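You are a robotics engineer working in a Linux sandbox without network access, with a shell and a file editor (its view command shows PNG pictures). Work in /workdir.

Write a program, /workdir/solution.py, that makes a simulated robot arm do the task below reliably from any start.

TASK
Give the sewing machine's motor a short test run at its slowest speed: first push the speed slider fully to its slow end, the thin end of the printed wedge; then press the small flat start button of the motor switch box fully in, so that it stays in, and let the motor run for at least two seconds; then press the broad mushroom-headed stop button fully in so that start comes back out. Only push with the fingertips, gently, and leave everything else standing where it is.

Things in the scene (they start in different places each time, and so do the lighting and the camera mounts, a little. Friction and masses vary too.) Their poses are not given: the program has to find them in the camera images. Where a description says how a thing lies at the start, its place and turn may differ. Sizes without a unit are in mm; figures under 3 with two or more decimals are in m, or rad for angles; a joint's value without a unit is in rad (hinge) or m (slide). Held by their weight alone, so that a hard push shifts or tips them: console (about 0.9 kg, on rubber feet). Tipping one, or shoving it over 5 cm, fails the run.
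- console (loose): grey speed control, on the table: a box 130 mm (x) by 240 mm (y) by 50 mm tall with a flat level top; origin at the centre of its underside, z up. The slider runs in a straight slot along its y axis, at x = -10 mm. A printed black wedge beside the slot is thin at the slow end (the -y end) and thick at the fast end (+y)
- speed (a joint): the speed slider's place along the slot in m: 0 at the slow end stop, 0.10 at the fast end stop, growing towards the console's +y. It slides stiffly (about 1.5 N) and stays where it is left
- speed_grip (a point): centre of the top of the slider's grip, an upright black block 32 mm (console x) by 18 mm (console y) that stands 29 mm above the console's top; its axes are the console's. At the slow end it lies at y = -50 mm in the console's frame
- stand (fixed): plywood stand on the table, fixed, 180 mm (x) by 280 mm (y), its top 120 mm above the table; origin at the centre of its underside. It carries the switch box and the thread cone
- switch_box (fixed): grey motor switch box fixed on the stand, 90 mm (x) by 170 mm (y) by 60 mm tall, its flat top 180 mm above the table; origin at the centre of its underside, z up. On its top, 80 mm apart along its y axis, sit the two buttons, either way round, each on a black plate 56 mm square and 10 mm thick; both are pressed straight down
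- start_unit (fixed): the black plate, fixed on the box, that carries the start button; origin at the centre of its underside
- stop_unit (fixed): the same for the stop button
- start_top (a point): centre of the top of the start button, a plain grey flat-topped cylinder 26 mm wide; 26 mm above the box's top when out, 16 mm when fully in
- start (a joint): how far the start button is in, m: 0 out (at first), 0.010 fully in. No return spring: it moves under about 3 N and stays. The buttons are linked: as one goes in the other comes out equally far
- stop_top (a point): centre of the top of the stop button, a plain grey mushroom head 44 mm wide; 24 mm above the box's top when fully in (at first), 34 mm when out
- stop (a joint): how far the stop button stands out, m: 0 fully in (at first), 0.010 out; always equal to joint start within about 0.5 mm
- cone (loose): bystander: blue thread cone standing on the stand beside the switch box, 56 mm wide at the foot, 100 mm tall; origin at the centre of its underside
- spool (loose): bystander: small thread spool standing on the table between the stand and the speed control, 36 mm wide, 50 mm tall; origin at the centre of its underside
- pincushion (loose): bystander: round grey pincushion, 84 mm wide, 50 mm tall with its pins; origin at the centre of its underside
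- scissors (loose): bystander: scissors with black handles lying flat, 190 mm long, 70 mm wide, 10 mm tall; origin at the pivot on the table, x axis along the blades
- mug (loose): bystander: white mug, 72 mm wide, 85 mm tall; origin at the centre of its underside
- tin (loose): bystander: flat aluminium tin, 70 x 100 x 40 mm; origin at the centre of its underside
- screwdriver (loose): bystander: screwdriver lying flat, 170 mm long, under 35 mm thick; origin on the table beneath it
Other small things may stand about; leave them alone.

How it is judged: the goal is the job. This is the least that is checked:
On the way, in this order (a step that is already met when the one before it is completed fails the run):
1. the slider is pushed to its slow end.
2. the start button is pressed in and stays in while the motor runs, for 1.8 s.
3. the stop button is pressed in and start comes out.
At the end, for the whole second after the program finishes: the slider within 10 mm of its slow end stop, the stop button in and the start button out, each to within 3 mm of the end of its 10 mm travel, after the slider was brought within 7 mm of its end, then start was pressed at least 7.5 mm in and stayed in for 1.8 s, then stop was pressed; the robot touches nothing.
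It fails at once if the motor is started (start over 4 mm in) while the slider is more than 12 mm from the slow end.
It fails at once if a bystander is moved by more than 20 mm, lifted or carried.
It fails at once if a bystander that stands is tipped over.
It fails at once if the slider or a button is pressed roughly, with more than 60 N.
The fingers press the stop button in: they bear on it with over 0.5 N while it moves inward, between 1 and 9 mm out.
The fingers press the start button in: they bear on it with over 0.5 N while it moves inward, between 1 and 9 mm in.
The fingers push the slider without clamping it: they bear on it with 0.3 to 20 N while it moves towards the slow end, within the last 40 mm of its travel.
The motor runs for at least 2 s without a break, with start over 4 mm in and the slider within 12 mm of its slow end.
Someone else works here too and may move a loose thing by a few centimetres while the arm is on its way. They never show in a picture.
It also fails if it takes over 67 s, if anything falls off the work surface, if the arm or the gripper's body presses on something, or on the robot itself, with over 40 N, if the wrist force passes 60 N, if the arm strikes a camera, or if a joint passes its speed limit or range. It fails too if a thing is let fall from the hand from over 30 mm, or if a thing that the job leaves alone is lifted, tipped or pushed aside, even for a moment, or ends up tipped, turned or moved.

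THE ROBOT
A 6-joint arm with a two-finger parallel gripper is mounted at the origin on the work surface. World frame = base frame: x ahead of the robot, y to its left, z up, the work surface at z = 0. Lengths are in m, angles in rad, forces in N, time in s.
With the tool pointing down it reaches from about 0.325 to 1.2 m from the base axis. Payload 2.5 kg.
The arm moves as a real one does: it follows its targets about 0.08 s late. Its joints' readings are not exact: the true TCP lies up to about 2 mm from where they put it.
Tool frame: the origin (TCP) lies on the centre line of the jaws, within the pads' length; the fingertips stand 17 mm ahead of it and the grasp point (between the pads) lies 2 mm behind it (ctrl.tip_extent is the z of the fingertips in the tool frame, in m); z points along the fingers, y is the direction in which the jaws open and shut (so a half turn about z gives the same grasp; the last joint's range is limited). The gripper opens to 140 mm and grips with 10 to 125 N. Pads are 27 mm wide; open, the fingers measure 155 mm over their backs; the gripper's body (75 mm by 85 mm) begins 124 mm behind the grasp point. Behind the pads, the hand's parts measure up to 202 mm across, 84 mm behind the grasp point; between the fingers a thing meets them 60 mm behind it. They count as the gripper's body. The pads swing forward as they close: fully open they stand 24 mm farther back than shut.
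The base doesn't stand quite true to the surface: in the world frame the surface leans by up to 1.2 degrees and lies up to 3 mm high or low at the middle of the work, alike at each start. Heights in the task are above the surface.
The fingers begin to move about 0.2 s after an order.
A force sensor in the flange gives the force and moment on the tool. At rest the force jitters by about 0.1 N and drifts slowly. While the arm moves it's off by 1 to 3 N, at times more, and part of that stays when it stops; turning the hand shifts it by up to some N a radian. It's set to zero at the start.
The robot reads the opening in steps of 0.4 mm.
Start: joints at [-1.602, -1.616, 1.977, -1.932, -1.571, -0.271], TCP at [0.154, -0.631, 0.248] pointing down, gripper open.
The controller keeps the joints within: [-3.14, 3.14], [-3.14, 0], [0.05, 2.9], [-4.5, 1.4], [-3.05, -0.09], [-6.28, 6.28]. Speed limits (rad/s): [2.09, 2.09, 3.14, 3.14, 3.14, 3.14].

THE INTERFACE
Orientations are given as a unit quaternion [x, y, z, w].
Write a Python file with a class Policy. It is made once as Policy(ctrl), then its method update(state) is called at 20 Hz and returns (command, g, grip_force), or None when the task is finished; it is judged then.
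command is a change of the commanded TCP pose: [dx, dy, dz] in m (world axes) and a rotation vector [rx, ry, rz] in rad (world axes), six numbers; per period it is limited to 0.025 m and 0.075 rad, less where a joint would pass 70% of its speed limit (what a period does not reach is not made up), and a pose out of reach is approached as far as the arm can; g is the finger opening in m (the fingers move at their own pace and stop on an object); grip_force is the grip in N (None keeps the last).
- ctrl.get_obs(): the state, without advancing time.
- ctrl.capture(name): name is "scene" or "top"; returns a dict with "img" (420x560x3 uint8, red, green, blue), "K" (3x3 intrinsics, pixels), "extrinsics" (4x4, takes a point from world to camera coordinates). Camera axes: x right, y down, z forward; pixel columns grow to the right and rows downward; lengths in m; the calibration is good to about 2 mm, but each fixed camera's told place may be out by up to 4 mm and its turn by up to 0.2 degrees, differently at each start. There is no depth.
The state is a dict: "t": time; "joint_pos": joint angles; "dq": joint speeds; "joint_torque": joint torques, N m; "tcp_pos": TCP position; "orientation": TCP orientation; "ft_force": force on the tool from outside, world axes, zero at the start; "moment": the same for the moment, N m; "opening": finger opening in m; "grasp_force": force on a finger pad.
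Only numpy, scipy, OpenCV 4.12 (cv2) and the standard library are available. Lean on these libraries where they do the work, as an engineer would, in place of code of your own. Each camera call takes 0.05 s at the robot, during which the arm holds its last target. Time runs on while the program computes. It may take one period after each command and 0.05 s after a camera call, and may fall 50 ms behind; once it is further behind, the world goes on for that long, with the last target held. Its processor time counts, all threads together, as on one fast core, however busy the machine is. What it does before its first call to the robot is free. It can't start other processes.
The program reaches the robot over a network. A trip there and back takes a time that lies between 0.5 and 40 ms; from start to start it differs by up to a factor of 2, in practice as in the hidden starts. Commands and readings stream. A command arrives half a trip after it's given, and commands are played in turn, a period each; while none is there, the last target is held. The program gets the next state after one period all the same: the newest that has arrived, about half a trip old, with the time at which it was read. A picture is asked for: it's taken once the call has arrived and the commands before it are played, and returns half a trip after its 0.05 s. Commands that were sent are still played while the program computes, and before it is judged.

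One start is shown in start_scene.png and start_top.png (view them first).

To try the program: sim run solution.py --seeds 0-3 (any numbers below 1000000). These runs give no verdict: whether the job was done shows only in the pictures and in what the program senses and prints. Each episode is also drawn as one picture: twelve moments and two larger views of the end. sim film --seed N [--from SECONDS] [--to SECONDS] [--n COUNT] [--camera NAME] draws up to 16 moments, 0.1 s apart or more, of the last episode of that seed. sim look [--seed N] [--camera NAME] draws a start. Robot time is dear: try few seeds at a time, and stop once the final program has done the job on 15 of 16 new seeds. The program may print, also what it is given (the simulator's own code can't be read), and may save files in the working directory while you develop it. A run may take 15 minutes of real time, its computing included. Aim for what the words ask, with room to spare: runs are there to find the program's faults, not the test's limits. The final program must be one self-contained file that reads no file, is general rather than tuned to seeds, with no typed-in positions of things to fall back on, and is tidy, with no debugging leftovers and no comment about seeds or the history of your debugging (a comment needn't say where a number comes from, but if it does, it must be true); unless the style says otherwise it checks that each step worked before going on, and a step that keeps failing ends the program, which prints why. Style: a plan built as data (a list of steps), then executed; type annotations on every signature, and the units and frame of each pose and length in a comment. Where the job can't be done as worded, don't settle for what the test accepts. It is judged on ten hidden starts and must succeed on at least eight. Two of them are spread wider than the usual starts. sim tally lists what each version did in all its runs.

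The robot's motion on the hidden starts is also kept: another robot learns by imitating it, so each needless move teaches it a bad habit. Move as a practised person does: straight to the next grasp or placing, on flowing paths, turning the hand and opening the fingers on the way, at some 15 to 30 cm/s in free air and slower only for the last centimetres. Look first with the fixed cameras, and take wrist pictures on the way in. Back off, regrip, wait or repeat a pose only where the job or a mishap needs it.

```bash
cd /workdir; ls -la; sim --help; nproc; python3 --version
```

View /workdir/start_scene.png

View /workdir/start_top.png

```text
total 640
drwxr-xr-x  3 agent agent   4096 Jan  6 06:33 .
drwxr-xr-x 23 root  root    4096 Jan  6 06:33 ..
drwxr-xr-x  2 agent agent   4096 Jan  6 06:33 pics
-rw-r--r--  1 agent agent 346058 Jan  1  1970 start_scene.png
-rw-r--r--  1 agent agent 291104 Jan  1  1970 start_top.png
usage: sim [-h] {run,look,film,tally} ...

positional arguments:
  {run,look,film,tally}

options:
  -h, --help            show this help message and exit
4
Python 3.13.15
```

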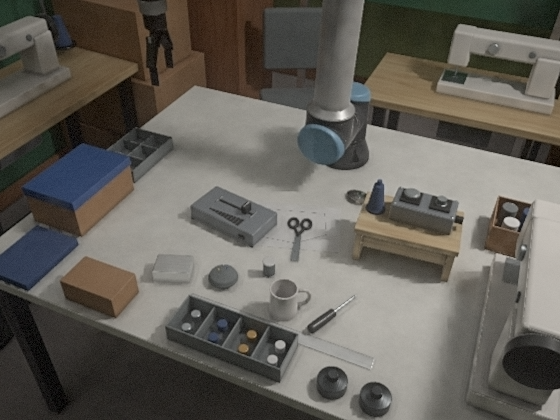

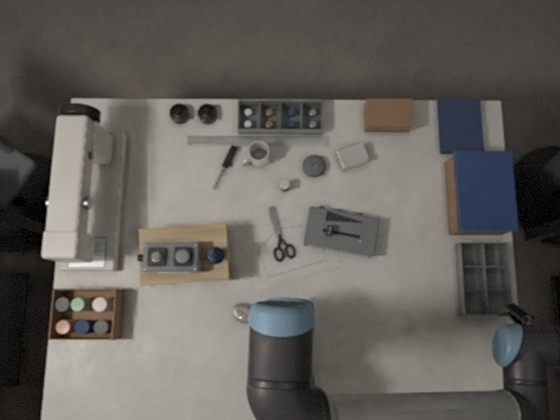

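```bash
cd /workdir; for c in run look film tally; do sim $c --help; done; ls pics; python3 -c "import cv2,scipy,numpy;print(cv2.__version__,scipy.__version__,numpy.__version__)"; python3 -c "import matplotlib"; sim look --seed 1; ls pics
```

```text
usage: sim run [-h] [--seeds SEEDS] [--film] program

positional arguments:
  program

options:
  -h, --help     show this help message and exit
  --seeds SEEDS
  --film
usage: sim look [-h] [--seed SEED] [--camera CAMERA]

options:
  -h, --help       show this help message and exit
  --seed SEED
  --camera CAMERA
usage: sim film [-h] [--seed SEED] [--from START] [--to STOP] [--n N]
                [--camera CAMERA]

options:
  -h, --help       show this help message and exit
  --seed SEED
  --from START
  --to STOP
  --n N
  --camera CAMERA
usage: sim tally [-h] [program]

positional arguments:
  program

options:
  -h, --help  show this help message and exit
4.12.0 1.16.1 2.3.5
picture: /workdir/pics/look_1.png
look_1.png
Traceback (most recent call last):
  File "<string>", line 1, in <module>
    import matplotlib
ModuleNotFoundError: No module named 'matplotlib'
```

View /workdir/pics/look_1.png

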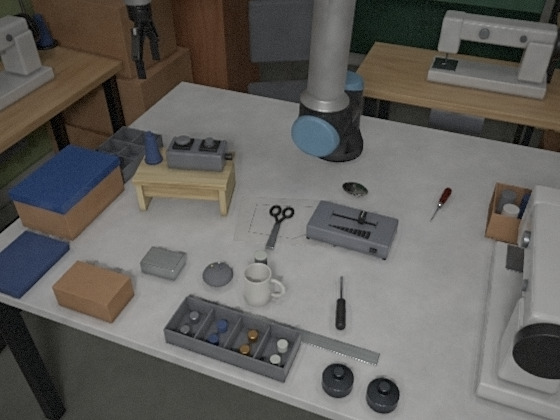

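```bash
cd /workdir; mkdir -p data dev; cat > dev/grab.py <<'E'
import numpy as np, time, os, pickle
class Policy:
    def __init__(s, ctrl):
        s.c=ctrl
        d={'obs':ctrl.get_obs(),'tip':ctrl.tip_extent}
        for n in ('top','scene'):
            d[n]=[ctrl.capture(n) for _ in range(3)]
        d['obs2']=ctrl.get_obs()
        k=len(os.listdir('/workdir/data'))
        pickle.dump(d,open(f'/workdir/data/g_{time.time_ns()}.pkl','wb'))
        print([a for a in dir(ctrl) if not a.startswith('_')], d['tip'], d['obs'], d['obs2']['t'])
        for n in ('top','scene'): print(d[n][0]['K'], d[n][0]['extrinsics'], d[n][0].keys())
    def update(s, st): return None
E
time sim run dev/grab.py --seeds 0-1; ls -la data pics
```

```text
seed 0: ran (1.81 s)
  peaks (forces smoothed over 0.04 s; joint_speed as a share of its limit): {'wrist_N': 0.03, 'joint_speed': 0.0}
  printed:
    ['Unreachable', 'capture', 'get_obs', 'tip_extent'] 0.017 {'t': 0.0, 'joint_pos': array([-1.6020015 , -1.61630053,  1.97740239, -1.93189954, -1.5708001 ,
           -0.27100365]), 'dq': array([ 5.99359438e-04, -1.21120487e-04, -8.45697264e-04, -7.34872985e-04,
           -7.44774021e-04,  8.82265598e-05]), 'joint_torque': array([-5.34574874e-01, -4.00816379e+01, -4.46632830e+01, -4.31314176e+00,
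           -4.70423450e-02,  2.25635935e-02]), 'tcp_pos': array([ 0.15437364, -0.63141501,  0.24821232]), 'orientation': array([ 7.86608821e-01, -6.17451669e-01, -1.12180673e-06,  1.66221426e-06]), 'ft_force': array([0., 0., 0.]), 'moment': array([-3.51079926e-05, -4.93980672e-04,  2.98814046e-04]), 'grasp_force': 0.0, 'opening': 0.140096} 0.4917
    [[515.22428987   0.         285.06391179]
     [  0.         515.22428987 204.61923752]
     [  0.           0.           1.        ]] [[-0.01834303 -0.99982983 -0.0019592  -0.00413778]
     [-0.97424466  0.01831404 -0.22474862  0.57292973]
     [ 0.22474626 -0.00221384 -0.97441481  1.65925462]
     [ 0.          0.          0.          1.        ]] dict_keys(['img', 'K', 'extrinsics'])
    [[535.53937062   0.         283.79810027]
     [  0.         535.53937062 209.88436112]
     [  0.           0.           1.        ]] [[-3.83820237e-01  9.23407772e-01  3.34607265e-04  2.06319932e-01]
     [ 6.04248544e-01  2.51433677e-01 -7.56085182e-01 -2.30738825e-01]
     [-6.98259065e-01 -2.89998608e-01 -6.54473136e-01  1.93662489e+00]
     [ 0.00000000e+00  0.00000000e+00  0.00000000e+00  1.00000000e+00]] dict_keys(['img', 'K', 'extrinsics'])
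seed 1: ran (1.84 s)
  peaks (forces smoothed over 0.04 s; joint_speed as a share of its limit): {'wrist_N': 0.03, 'joint_speed': 0.0}
  printed:
    ['Unreachable', 'capture', 'get_obs', 'tip_extent'] 0.017 {'t': 0.0, 'joint_pos': array([-1.60199988, -1.61629904,  1.97740013, -1.93190115, -1.57079965,
           -0.27099936]), 'dq': array([ 6.17418798e-05,  2.57862397e-04, -7.31032707e-04, -4.43666065e-04,
            7.51247830e-04,  7.66576456e-04]), 'joint_torque': array([-5.22357828e-01, -4.01555143e+01, -4.46353994e+01, -4.30477518e+00,
            1.52130002e-02,  5.24920138e-02]), 'tcp_pos': array([ 0.15437476, -0.63141665,  0.24821307]), 'orientation': array([ 7.86607998e-01, -6.17452717e-01, -2.29904643e-07,  2.48826989e-06]), 'ft_force': array([0., 0., 0.]), 'moment': array([0.00572552, 0.00381679, 0.00215744]), 'grasp_force': 0.0, 'opening': 0.140096} 0.525
    [[515.22428987   0.         285.06391179]
     [  0.         515.22428987 204.61923752]
     [  0.           0.           1.        ]] [[-3.38657868e-02 -9.99391272e-01 -8.37813004e-03  1.94349853e-02]
     [-9.72680813e-01  3.48847056e-02 -2.29510553e-01  5.71001012e-01]
     [ 2.29663112e-01  3.76690873e-04 -9.73270113e-01  1.68172295e+00]
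     [ 0.00000000e+00  0.00000000e+00  0.00000000e+00  1.00000000e+00]] dict_keys(['img', 'K', 'extrinsics'])
    [[535.53937062   0.         283.79810027]
     [  0.         535.53937062 209.88436112]
     [  0.           0.           1.        ]] [[-3.60459885e-01  9.32774004e-01  1.15245310e-03  1.86169530e-01]
     [ 6.02120972e-01  2.33626050e-01 -7.63458711e-01 -2.35833911e-01]
     [-7.12403683e-01 -2.74502323e-01 -6.45855609e-01  1.91495921e+00]
     [ 0.00000000e+00  0.00000000e+00  0.00000000e+00  1.00000000e+00]] dict_keys(['img', 'K', 'extrinsics'])
2 run
data:
total 8288
drwxr-xr-x 2 agent agent    4096 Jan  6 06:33 .
drwxr-xr-x 5 agent agent    4096 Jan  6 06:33 ..
-rw-r--r-- 1 agent agent 4236859 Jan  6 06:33 g_1799217231641746195.pkl
-rw-r--r-- 1 agent agent 4236859 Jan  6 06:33 g_1799217232206583665.pkl

pics:
total 340
drwxr-xr-x 2 agent agent   4096 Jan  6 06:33 .
drwxr-xr-x 5 agent agent   4096 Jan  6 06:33 ..
-rw-r--r-- 1 agent agent 336848 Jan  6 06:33 look_1.png

real	0m4.564s
user	0m0.024s
sys	0m0.016s
```

```bash
cd /workdir; rm data/*; sed -i '/print/d' dev/grab.py; sim run dev/grab.py --seeds 0-23 | grep -c ran; cat > dev/common.py <<'E'
import numpy as np, pickle, glob, cv2
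def load():
    return [pickle.load(open(f,'rb')) for f in sorted(glob.glob('/workdir/data/g_*.pkl'))]
def proj(c,P):
    P=np.asarray(P,float); q=(P@c['extrinsics'][:3,:3].T+c['extrinsics'][:3,3])@c['K'].T
    return q[...,:2]/q[...,2:]
def save(n,im): cv2.imwrite('/workdir/pics/'+n, im[...,::-1] if im.ndim==3 else im)
E
cat > dev/sheet.py <<'E'
from common import *
D=load()
for n,sl in (('top',np.s_[90:340,40:520]),('scene',np.s_[90:340,40:520])):
  for k in (0,12):
    ims=[d[n][0]['img'][sl] for d in D[k:k+12]]
    save(f'sheet_{n}{k}.png',np.vstack([np.hstack(ims[i:i+3]) for i in range(0,12,3)]))
E
cd dev; python3 sheet.py; ls -la ../data | head -30
```

View /workdir/pics/sheet_top0.png

View /workdir/pics/sheet_top12.png

View /workdir/pics/sheet_scene0.png

```text
24
total 99368
drwxr-xr-x 2 agent agent    4096 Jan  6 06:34 .
drwxr-xr-x 5 agent agent    4096 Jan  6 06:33 ..
-rw-r--r-- 1 agent agent 4236859 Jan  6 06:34 g_1799217243009308267.pkl
-rw-r--r-- 1 agent agent 4236859 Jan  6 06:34 g_1799217243807116185.pkl
-rw-r--r-- 1 agent agent 4236859 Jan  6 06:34 g_1799217247880514540.pkl
-rw-r--r-- 1 agent agent 4236859 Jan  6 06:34 g_1799217248287128981.pkl
-rw-r--r-- 1 agent agent 4236859 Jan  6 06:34 g_1799217248360760428.pkl
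-rw-r--r-- 1 agent agent 4236859 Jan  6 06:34 g_1799217249348152868.pkl
-rw-r--r-- 1 agent agent 4236859 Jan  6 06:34 g_1799217254260616610.pkl
-rw-r--r-- 1 agent agent 4236859 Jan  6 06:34 g_1799217254283068840.pkl
-rw-r--r-- 1 agent agent 4236859 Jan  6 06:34 g_1799217255094419633.pkl
-rw-r--r-- 1 agent agent 4236859 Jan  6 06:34 g_1799217257202394529.pkl
-rw-r--r-- 1 agent agent 4236859 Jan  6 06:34 g_1799217261512162417.pkl
-rw-r--r-- 1 agent agent 4236859 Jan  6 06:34 g_1799217261963163075.pkl
-rw-r--r-- 1 agent agent 4236859 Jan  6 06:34 g_1799217263858015871.pkl
-rw-r--r-- 1 agent agent 4236859 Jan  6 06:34 g_1799217264692352254.pkl
-rw-r--r-- 1 agent agent 4236859 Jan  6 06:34 g_1799217268841719029.pkl
-rw-r--r-- 1 agent agent 4236859 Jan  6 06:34 g_1799217269416226021.pkl
-rw-r--r-- 1 agent agent 4236859 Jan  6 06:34 g_1799217271139760054.pkl
-rw-r--r-- 1 agent agent 4236859 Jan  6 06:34 g_1799217272672982081.pkl
-rw-r--r-- 1 agent agent 4236859 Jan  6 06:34 g_1799217276016765464.pkl
-rw-r--r-- 1 agent agent 4236859 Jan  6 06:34 g_1799217276800621833.pkl
-rw-r--r-- 1 agent agent 4236859 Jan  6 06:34 g_1799217278601955198.pkl
-rw-r--r-- 1 agent agent 4236859 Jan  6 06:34 g_1799217279847836580.pkl
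-rw-r--r-- 1 agent agent 4236859 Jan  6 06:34 g_1799217282560096157.pkl
-rw-r--r-- 1 agent agent 4236859 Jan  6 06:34 g_1799217283243617387.pkl
```

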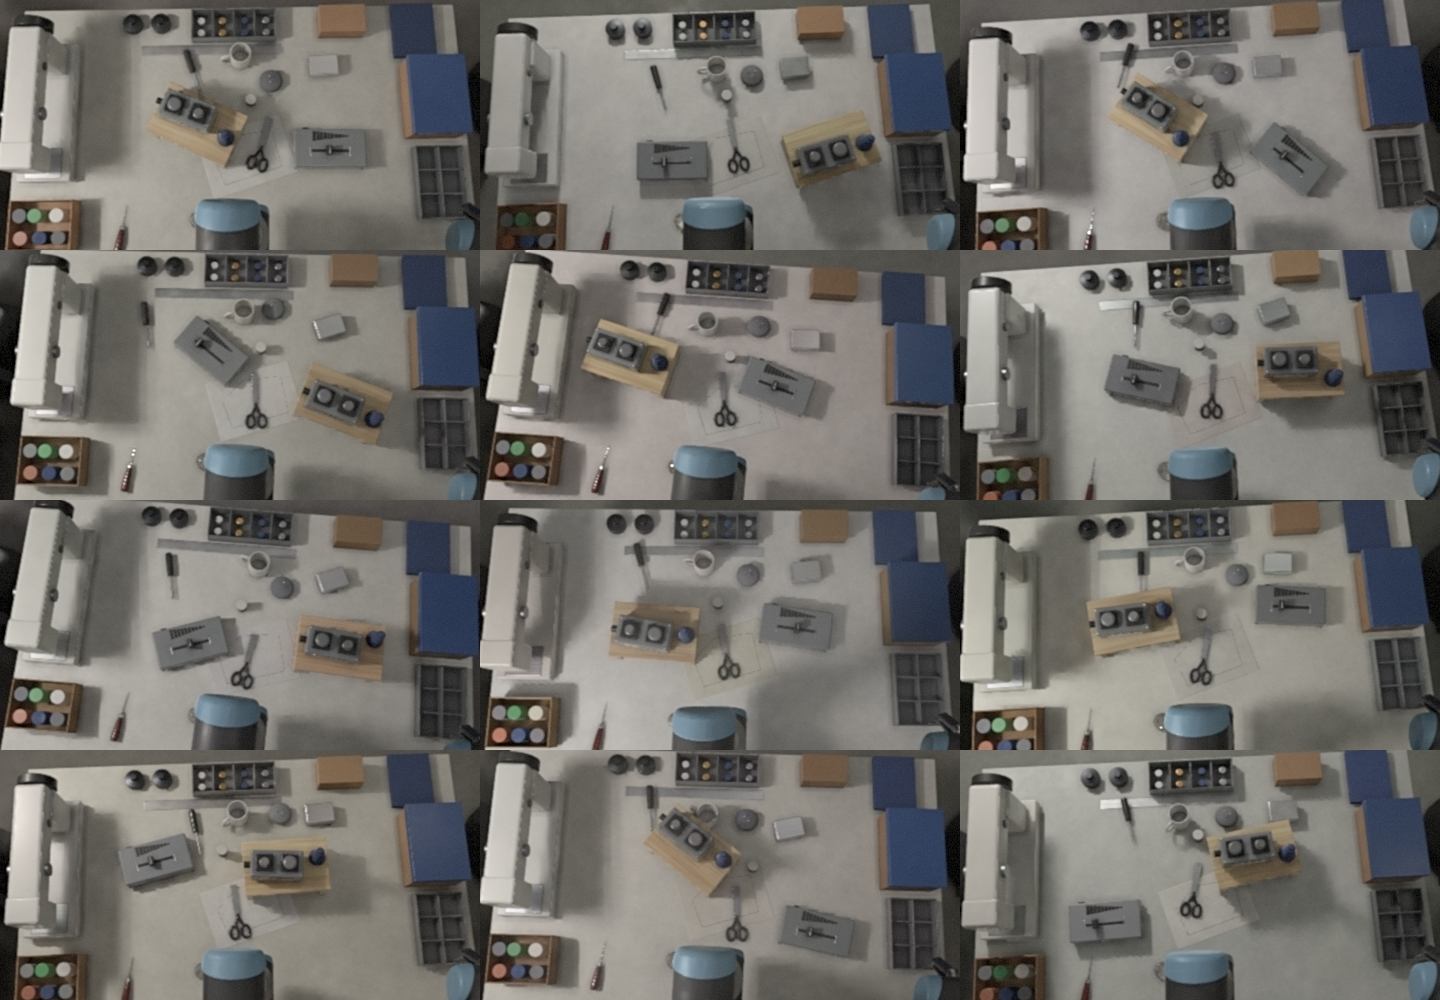

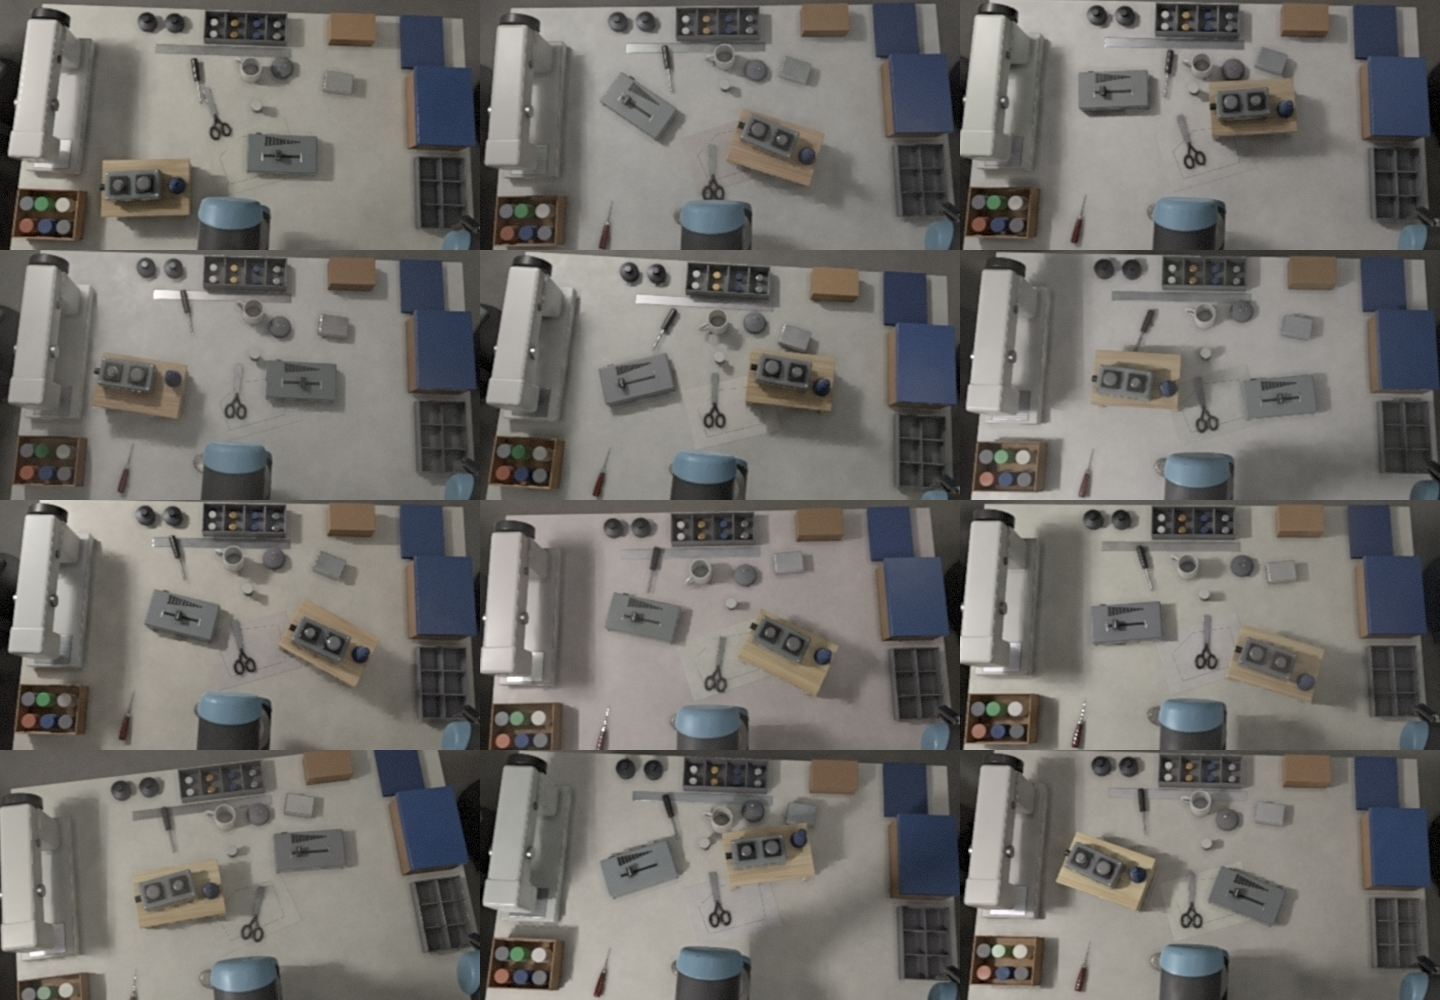

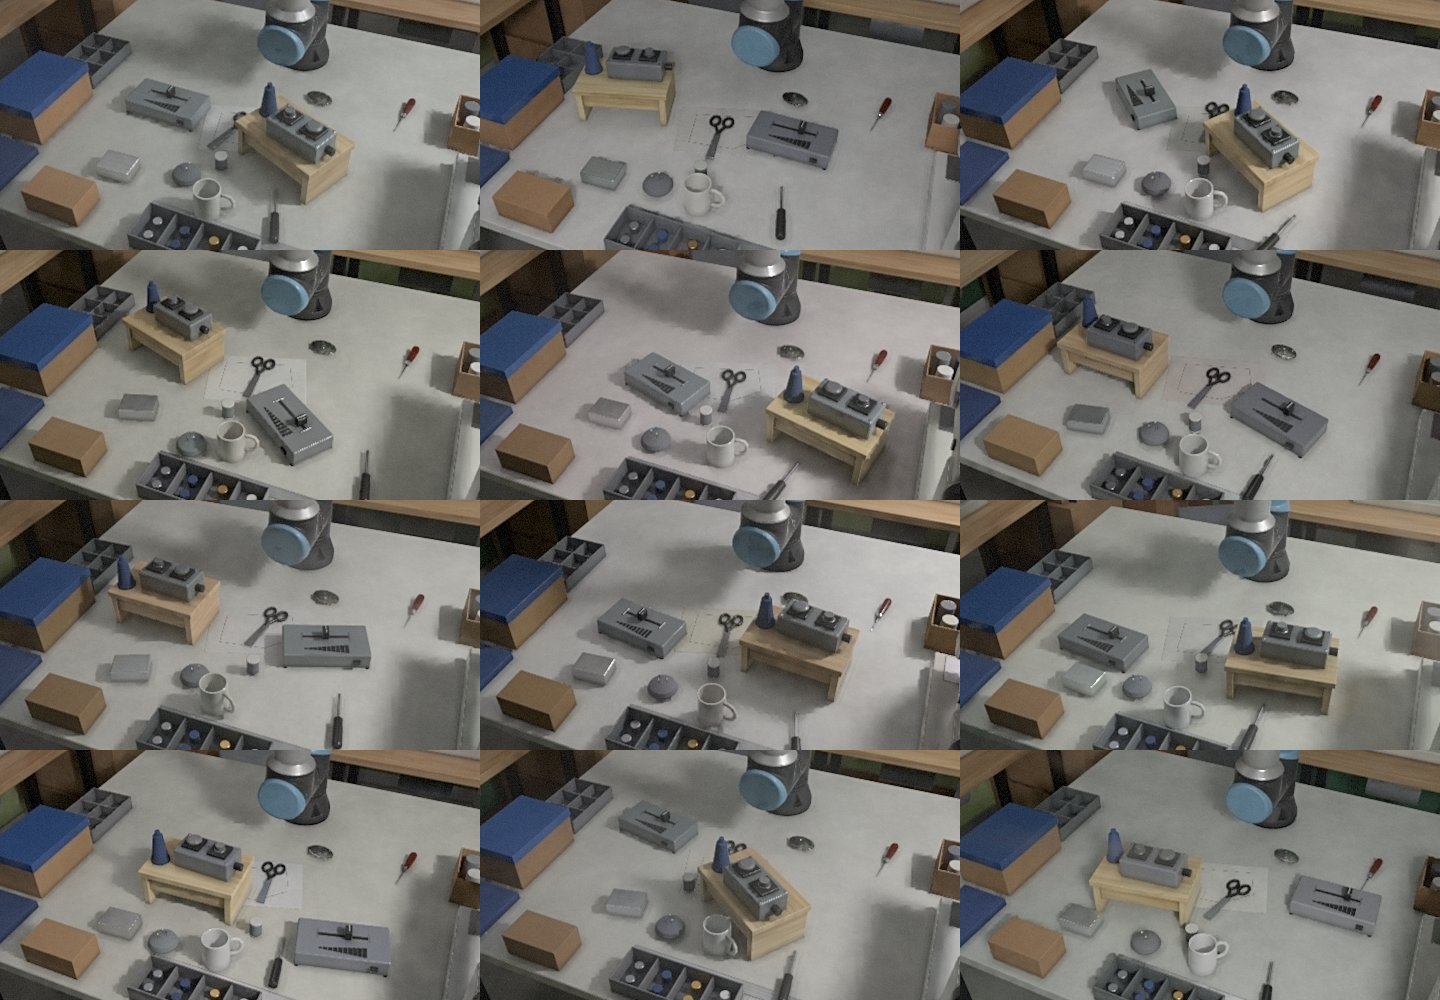

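```bash
cd /workdir/dev; cat > zoom.py <<'E'
from common import *
D=load()
def crop(d,n,x,y,r=50,s=5):
    im=np.mean([c['img'] for c in d[n]],0)
    im=np.clip(im[y-r+10:y+r-10,x-r:x+r]*1.5,0,255).astype(np.uint8)
    return cv2.resize(im,None,fx=s,fy=s,interpolation=cv2.INTER_CUBIC)
r1=[crop(D[0],'top',370,237),crop(D[0],'scene',207,193),crop(D[6],'scene',365,235)]
r2=[crop(D[0],'top',235,205),crop(D[0],'scene',335,222),crop(D[8],'scene',365,228)]
r3=[crop(D[20],'top',355,250),crop(D[15],'top',178,215),crop(D[15],'top',340,222)]
save('z.png',np.vstack([np.hstack(r1),np.hstack(r2),np.hstack(r3)]))
a=np.array([c['img'] for c in D[0]['top']],float); print(a.std(0,ddof=1).mean())
a=np.array([c['img'] for c in D[0]['scene']],float); print(a.std(0,ddof=1).mean())
for d in D:
  print(*[np.round(-d[n][0]['extrinsics'][:3,:3].T@d[n][0]['extrinsics'][:3,3],3) for n in('top','scene')], d['top'][0]['K'][0], d['obs2']['t'])
E
python3 zoom.py
```

View /workdir/pics/z.png

```text
1.6116133382492162
2.1148803663235767
[ 0.185 -0.011  1.746] [1.571 0.429 1.093] [515.22428987   0.         285.06391179] 0.4917
[ 1.700e-01 -1.000e-03  1.768e+00] [1.573 0.407 1.057] [515.22428987   0.         285.06391179] 0.525
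[0.179 0.017 1.771] [1.591 0.434 1.081] [515.22428987   0.         285.06391179] 0.4917
[ 0.193 -0.     1.773] [1.59  0.418 1.082] [515.22428987   0.         285.06391179] 0.4417
[ 0.17  -0.014  1.772] [1.587 0.443 1.08 ] [515.22428987   0.         285.06391179] 0.525
[0.179 0.011 1.759] [1.576 0.416 1.08 ] [515.22428987   0.         285.06391179] 0.4833
[ 0.167 -0.01   1.751] [1.566 0.41  1.055] [515.22428987   0.         285.06391179] 0.525
[ 0.207 -0.015  1.761] [1.572 0.422 1.086] [515.22428987   0.         285.06391179] 0.5167
[0.201 0.009 1.763] [1.604 0.427 1.055] [515.22428987   0.         285.06391179] 0.5
[ 0.178 -0.002  1.772] [1.58  0.435 1.067] [515.22428987   0.         285.06391179] 0.4833
[ 0.205 -0.009  1.778] [1.574 0.432 1.078] [515.22428987   0.         285.06391179] 0.525
[0.19  0.006 1.761] [1.578 0.433 1.091] [515.22428987   0.         285.06391179] 0.5
[ 0.177 -0.009  1.778] [1.566 0.445 1.079] [515.22428987   0.         285.06391179] 0.475
[ 0.203 -0.004  1.773] [1.596 0.429 1.084] [515.22428987   0.         285.06391179] 0.4833
[ 0.2   -0.003  1.765] [1.591 0.417 1.074] [515.22428987   0.         285.06391179] 0.4417
[0.175 0.004 1.772] [1.574 0.404 1.067] [515.22428987   0.         285.06391179] 0.5167
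[ 0.181 -0.023  1.769] [1.595 0.424 1.069] [515.22428987   0.         285.06391179] 0.5167
[0.208 0.01  1.758] [1.583 0.412 1.079] [515.22428987   0.         285.06391179] 0.4667
[ 0.189 -0.018  1.772] [1.584 0.432 1.061] [515.22428987   0.         285.06391179] 0.475
[ 0.201 -0.009  1.768] [1.6   0.421 1.07 ] [515.22428987   0.         285.06391179] 0.4917
[0.201 0.016 1.772] [1.583 0.413 1.095] [515.22428987   0.         285.06391179] 0.4417
[0.201 0.015 1.756] [1.573 0.41  1.093] [515.22428987   0.         285.06391179] 0.4417
[ 0.175 -0.012  1.744] [1.584 0.443 1.089] [515.22428987   0.         285.06391179] 0.45
[0.192 0.004 1.781] [1.579 0.432 1.07 ] [515.22428987   0.         285.06391179] 0.45
```

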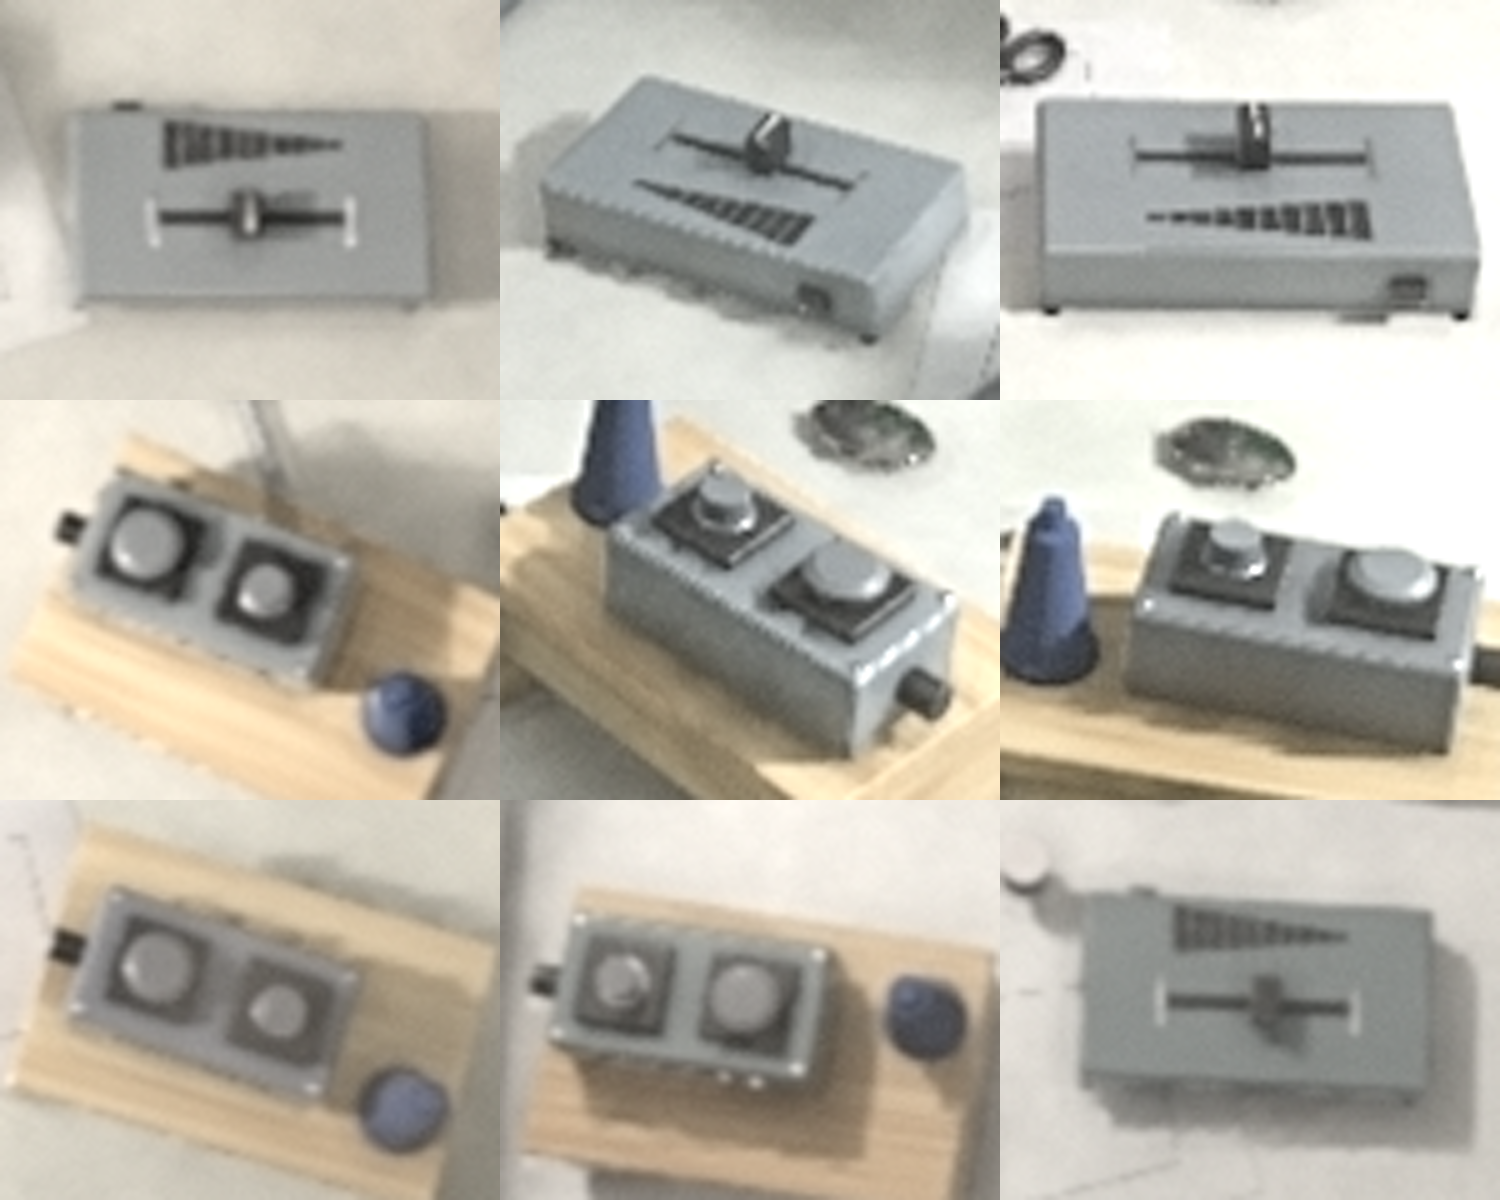

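```bash
cd /workdir/dev; cat > vis.py <<'E'
import numpy as np, cv2, time
from dataclasses import dataclass, replace
cv2.setNumThreads(1)
@dataclass(frozen=True)
class Pose:
    pos: np.ndarray
    yaw: float
    def rot(s):
        c,n=np.cos(s.yaw),np.sin(s.yaw); return np.array([[c,-n,0],[n,c,0],[0,0,1]])
    def world(s,p): return s.pos+s.rot()@np.asarray(p,float)
    def local(s,p): return s.rot().T@(p-s.pos)
class Shot:
    def __init__(s,c):
        s.grey=np.log(cv2.cvtColor(c['img'],cv2.COLOR_RGB2GRAY).astype(np.float32)+10)
        E=c['extrinsics']; s.P=c['K']@E[:3]; s.eye=-E[:3,:3].T@E[:3,3]
def grid(half,res):
    n=(np.round(np.array(half)/res).astype(int))
    return np.array([[res,0,-n[0]*res],[0,res,-n[1]*res],[0,0,1]]),(2*n[0]+1,2*n[1]+1)
def flatten(shot,pose,half,res):
    G,size=grid(half,res); R=pose.rot()
    H=shot.P@np.vstack([np.c_[R[:,:2],pose.pos],[0,0,1]])@G
    return cv2.warpPerspective(shot.grey,H,size,flags=cv2.INTER_LINEAR|cv2.WARP_INVERSE_MAP,borderMode=cv2.BORDER_REPLICATE)
def rect(x,y,w,l): return np.array([[-w,-l],[w,-l],[w,l],[-w,l]])/2+[x,y]
def disc(x,y,d):
    a=np.linspace(0,2*np.pi,24,endpoint=False); return np.c_[np.cos(a),np.sin(a)]*d/2+[x,y]
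def draw(parts,eye,half,res,bg):
    S=4
    G,size=grid(half,res)
    im=np.full((size[1]*S,size[0]*S),bg,np.uint8)
    def px(o,z):
        p=eye[:2]+(o-eye[:2])*eye[2]/(eye[2]-z)
        return np.round((((p-G[:2,2])/res+.5)*S-.5)*16).astype(np.int32)
    for o,z0,z1,top,side in parts:
        t=px(o,z1)
        if z1>z0: cv2.fillConvexPoly(im,cv2.convexHull(np.vstack([t,px(o,z0)])),side,shift=4)
        cv2.fillConvexPoly(im,t,top,shift=4)
    im=cv2.resize(im,size,interpolation=cv2.INTER_AREA).astype(np.float32)
    return cv2.GaussianBlur(np.log(im+10),(0,0),.002/res)
def console(s):
    p=[(rect(0,0,.13,.24),-.045,0,100,80),(rect(-.01,0,.007,.126),0,0,35,35),
       (np.array([[.021,.06],[.055,.06],[.039,-.062],[.037,-.062]]),0,0,45,45)]
    if s is not None: p.append((rect(-.01,s-.05,.032,.018),0,.029,40,35))
    return p
def box(d):
    p=[(rect(0,0,.09,.17),-.07,-.01,100,70)]
    for y in(-.04,.04): p.append((rect(0,y,.056,.056),-.01,0,40,30))
    p+=[(disc(0,-.04,.032),0,.004,70,60),(disc(0,-.04,.026),0,.016-d,105,70),(disc(0,.04,.044),.006+d,.014+d,105,70)]
    return p
def search(shot,parts,z,half,bg,n=3):
    res=.004
    c=Pose(np.array([.6,0,z]),0.)
    flat=flatten(shot,c,(.5,.75),res); G,_=grid((.5,.75),res)
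    out=[]
    t0=draw(parts,np.array([0,0,100.]),half,res,bg)
    for yaw in np.arange(-180,180,10):
        r=np.hypot(*half)
        M=cv2.getRotationMatrix2D(((t0.shape[1]-1)/2,(t0.shape[0]-1)/2),-yaw,1)
        k=int(r/res); M[:,2]+=k-(np.array(t0.shape[::-1])-1)/2
        t=cv2.warpAffine(t0,M,(2*k+1,2*k+1)); m=cv2.warpAffine(np.ones_like(t0),M,(2*k+1,2*k+1))>0.99
        sc=cv2.matchTemplate(flat,t,cv2.TM_CCOEFF_NORMED,mask=m.astype(np.uint8))
        _,v,_,l=cv2.minMaxLoc(np.nan_to_num(sc,posinf=0))
        out.append((v,Pose(c.world([*(G@[l[0]+k,l[1]+k,1])[:2],0]),np.radians(yaw))))
    out.sort(key=lambda a:-a[0]); return out
def align(shot,parts,pose,half,bg,res=.002):
    t=draw(parts,pose.local(shot.eye),half,res,bg)
    big=(half[0]+.03,half[1]+.03)
    f=flatten(shot,pose,big,res)
    Gt,_=grid(half,res); Gf,_=grid(big,res)
    W=(np.linalg.inv(Gf)@Gt)[:2].astype(np.float32)
    try: cc,W=cv2.findTransformECC(t,f,W,cv2.MOTION_EUCLIDEAN,(3,30,1e-4),None,3)
    except cv2.error: return 0,pose
    T=Gf@np.vstack([W,[0,0,1]])@np.linalg.inv(Gt)
    return cc,Pose(pose.world([T[0,2],T[1,2],0]),pose.yaw+np.arctan2(T[1,0],T[0,0]))
def tri(shots,poses):
    A=[];b=[]
    for s,p in zip(shots,poses):
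        d=p.pos-s.eye; d/=np.linalg.norm(d); M=np.eye(3)-np.outer(d,d); A.append(M); b.append(M@s.eye)
    A=np.vstack(A);b=np.concatenate(b); x=np.linalg.lstsq(A,b)[0]
    return Pose(x,np.mean([p.yaw for p in poses])),np.linalg.norm(A@x-b)
E
cat > t1.py <<'E'
from common import *; from vis import *
D=load(); R=[]
for i,d in enumerate(D):
    sh=[Shot(d[n][0]) for n in('top','scene')]; r=[]
    for nm,parts,z,half,bg in (('con',console(None),.05,(.072,.127),135),('box',box(0),.19,(.042,.08),110)):
        t=time.time(); o=search(sh[0],parts,z,half,bg); t=time.time()-t
        p=o[0][1]; other=next((v for v,q in o if np.linalg.norm(q.pos-p.pos)>.05),0)
        if nm=='con': half=(.06,.11)
        res=[]
        for flip in (0,np.pi):
            q=Pose(p.pos,(p.yaw+flip+np.pi)%(2*np.pi)-np.pi)
            for it in range(2):
                a=[align(s,parts,q,half,bg) for s in sh]
                q,miss=tri(sh,[x[1] for x in a])
            res.append((a[0][0]+a[1][0],q,miss,a))
        res.sort(key=lambda x:-x[0]); _,q,miss,a=res[0]
        print(i,nm,f'{t:.2f}s sc {o[0][0]:.2f}/{other:.2f} cc {a[0][0]:.2f} {a[1][0]:.2f} flip {res[1][3][0][0]:.2f} {res[1][3][1][0]:.2f}',np.round(q.pos*1e3),f'{np.degrees(q.yaw):.1f} dyaw {np.degrees(a[0][1].yaw-a[1][1].yaw):.1f} miss {miss*1e3:.1f}')
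        r.append((q,a))
    R.append(r)
pickle.dump(R,open('R.pkl','wb'))
E
python3 t1.py
```

```text
0 con 0.48s sc 0.79/0.57 cc 0.85 0.79 flip 0.00 0.64 [ 458. -294.   59.] -1.4 dyaw -0.2 miss 1.4
0 box 0.54s sc 0.78/0.63 cc 0.86 0.80 flip 0.67 0.73 [565. 167. 198.] -22.0 dyaw 0.6 miss 1.9
1 con 0.47s sc 0.65/0.64 cc 0.60 0.57 flip 0.00 0.00 [376. 169.  35.] -0.8 dyaw 2.4 miss 3.8
1 box 0.47s sc 0.70/0.60 cc 0.83 0.87 flip 0.65 0.81 [ 412. -316.  181.] -166.0 dyaw 1.6 miss 5.8
2 con 0.44s sc 0.72/0.59 cc 0.88 0.78 flip 0.00 0.00 [ 413. -287.   48.] -44.1 dyaw -0.5 miss 5.3
2 box 0.46s sc 0.73/0.60 cc 0.85 0.74 flip 0.68 0.67 [594. 169. 190.] 143.5 dyaw 0.9 miss 3.6
3 con 0.46s sc 0.68/0.63 cc 0.78 0.72 flip 0.00 0.00 [609. 132.  49.] -38.6 dyaw -0.1 miss 1.2
3 box 0.55s sc 0.81/0.60 cc 0.82 0.79 flip 0.60 0.72 [ 419. -273.  186.] -21.7 dyaw 1.6 miss 1.8
4 con 0.63s sc 0.79/0.57 cc 0.85 0.81 flip 0.00 0.00 [ 522. -178.   49.] -17.6 dyaw -0.5 miss 0.4
4 box 0.67s sc 0.61/0.58 cc 0.79 0.86 flip 0.69 0.79 [580. 357. 191.] 164.1 dyaw 1.2 miss 1.8
5 con 0.67s sc 0.61/0.55 cc 0.50 0.55 flip 0.65 0.00 [ 691. -319.  -12.] 14.5 dyaw -13.1 miss 9.8
5 box 0.74s sc 0.72/0.60 cc 0.82 0.81 flip 0.66 0.74 [ 533. -284.  188.] -2.9 dyaw 0.3 miss 2.1
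6 con 0.67s sc 0.65/0.58 cc 0.76 0.79 flip 0.00 0.00 [466. 189.  50.] 18.8 dyaw 0.4 miss 3.9
6 box 0.72s sc 0.78/0.56 cc 0.84 0.87 flip 0.63 0.80 [ 476. -272.  191.] -6.2 dyaw 0.9 miss 2.5
7 con 0.71s sc 0.79/0.66 cc 0.84 0.71 flip 0.00 0.00 [ 547. -260.   46.] -8.0 dyaw 0.1 miss 0.0
7 box 0.75s sc 0.78/0.60 cc 0.82 0.80 flip 0.64 0.73 [495. 239. 184.] 169.3 dyaw 1.4 miss 0.3
8 con 0.70s sc 0.82/0.53 cc 0.85 0.79 flip 0.00 0.00 [ 597. -318.   47.] -6.8 dyaw 0.1 miss 0.1
8 box 0.66s sc 0.65/0.58 cc 0.79 0.83 flip 0.62 0.75 [552. 244. 184.] 3.5 dyaw 1.4 miss 0.2
9 con 0.57s sc 0.55/0.52 cc 0.29 0.51 flip 0.56 0.00 [ 884. -350.   -9.] -15.4 dyaw 25.5 miss 8.0
9 box 0.46s sc 0.79/0.58 cc 0.84 0.91 flip 0.64 0.84 [ 554. -107.  191.] -184.0 dyaw 1.3 miss 3.3
10 con 0.46s sc 0.79/0.52 cc 0.83 0.76 flip 0.00 0.00 [ 338. -332.   41.] -11.6 dyaw -0.7 miss 1.1
10 box 0.60s sc 0.76/0.56 cc 0.85 0.81 flip 0.66 0.73 [629. 112. 185.] 142.8 dyaw 1.4 miss 2.0
11 con 0.55s sc 0.57/0.56 cc 0.60 0.62 flip 0.00 0.00 [433. 348.  42.] -177.0 dyaw 0.5 miss 0.4
11 box 0.56s sc 0.72/0.66 cc 0.87 0.88 flip 0.71 0.81 [ 597. -148.  186.] 5.2 dyaw 0.4 miss 0.7
12 con 0.47s sc 0.70/0.62 cc 0.76 0.80 flip 0.00 0.00 [ 446. -124.   46.] -0.2 dyaw -0.3 miss 2.2
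12 box 0.66s sc 0.65/0.58 cc 0.80 0.84 flip 0.72 0.77 [309. 346. 185.] -175.2 dyaw 2.4 miss 1.4
13 con 0.54s sc 0.64/0.58 cc 0.76 0.82 flip 0.00 0.00 [609. 296.  53.] -34.6 dyaw -0.6 miss 0.4
13 box 0.45s sc 0.75/0.59 cc 0.85 0.88 flip 0.69 0.82 [ 474. -142.  190.] -23.4 dyaw -0.2 miss 1.8
14 con 0.43s sc 0.61/0.57 cc 0.56 0.00 flip 0.00 0.39 [ 889. -370.   54.] -180.4 dyaw -0.6 miss 2.9
14 box 0.46s sc 0.74/0.60 cc 0.87 0.86 flip 0.66 0.78 [ 571. -132.  186.] 5.8 dyaw 1.0 miss 0.4
15 con 0.46s sc 0.65/0.61 cc 0.55 0.48 flip 0.63 0.00 [ 682. -313.   24.] -7.0 dyaw -4.9 miss 4.1
15 box 0.55s sc 0.64/0.55 cc 0.82 0.90 flip 0.75 0.80 [490. 388. 184.] 173.2 dyaw 1.6 miss 0.8
16 con 0.60s sc 0.56/0.53 cc 0.54 0.52 flip 0.00 0.00 [546. 328.  42.] -160.8 dyaw 1.7 miss 4.5
16 box 0.46s sc 0.78/0.57 cc 0.89 0.89 flip 0.67 0.81 [ 548. -183.  182.] -7.3 dyaw 0.5 miss 6.3
17 con 0.64s sc 0.77/0.57 cc 0.87 0.76 flip 0.00 0.00 [ 465. -242.   41.] 6.5 dyaw -0.0 miss 6.0
17 box 0.48s sc 0.77/0.62 cc 0.88 0.86 flip 0.69 0.79 [480. 264. 182.] -7.6 dyaw 0.9 miss 5.3
18 con 0.42s sc 0.62/0.56 cc 0.63 0.67 flip 0.00 0.00 [581. 234.  45.] 167.5 dyaw -1.7 miss 0.4
18 box 0.43s sc 0.78/0.61 cc 0.82 0.87 flip 0.61 0.81 [ 454. -232.  183.] 156.3 dyaw 1.4 miss 1.9
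19 con 0.41s sc 0.66/0.57 cc 0.77 0.78 flip 0.00 0.00 [584. 267.  54.] -13.3 dyaw -0.2 miss 1.0
19 box 0.43s sc 0.88/0.55 cc 0.88 0.83 flip 0.68 0.77 [ 476. -188.  192.] 150.8 dyaw 1.4 miss 1.7
20 con 0.42s sc 0.65/0.58 cc 0.76 0.78 flip 0.00 0.00 [540. 245.  46.] 4.2 dyaw -0.1 miss 1.7
20 box 0.45s sc 0.84/0.56 cc 0.84 0.79 flip 0.68 0.74 [ 397. -218.  185.] -19.9 dyaw 1.4 miss 2.1
21 con 0.56s sc 0.76/0.55 cc 0.86 0.81 flip 0.00 0.00 [ 618. -246.   56.] -3.3 dyaw -0.3 miss 1.3
21 box 0.43s sc 0.79/0.54 cc 0.88 0.87 flip 0.69 0.77 [515. 233. 194.] 8.5 dyaw 0.0 miss 2.2
22 con 0.43s sc 0.75/0.62 cc 0.85 0.77 flip 0.00 0.00 [553. 302.  52.] 20.2 dyaw 0.3 miss 3.8
22 box 0.61s sc 0.88/0.66 cc 0.85 0.87 flip 0.67 0.79 [593. -96. 191.] -171.8 dyaw 2.1 miss 3.9
23 con 0.43s sc 0.77/0.57 cc 0.84 0.75 flip 0.00 0.00 [ 453. -151.   48.] -20.5 dyaw -0.1 miss 5.0
23 box 0.44s sc 0.72/0.56 cc 0.86 0.88 flip 0.72 0.79 [524. 350. 189.] 156.1 dyaw 1.3 miss 5.6
```

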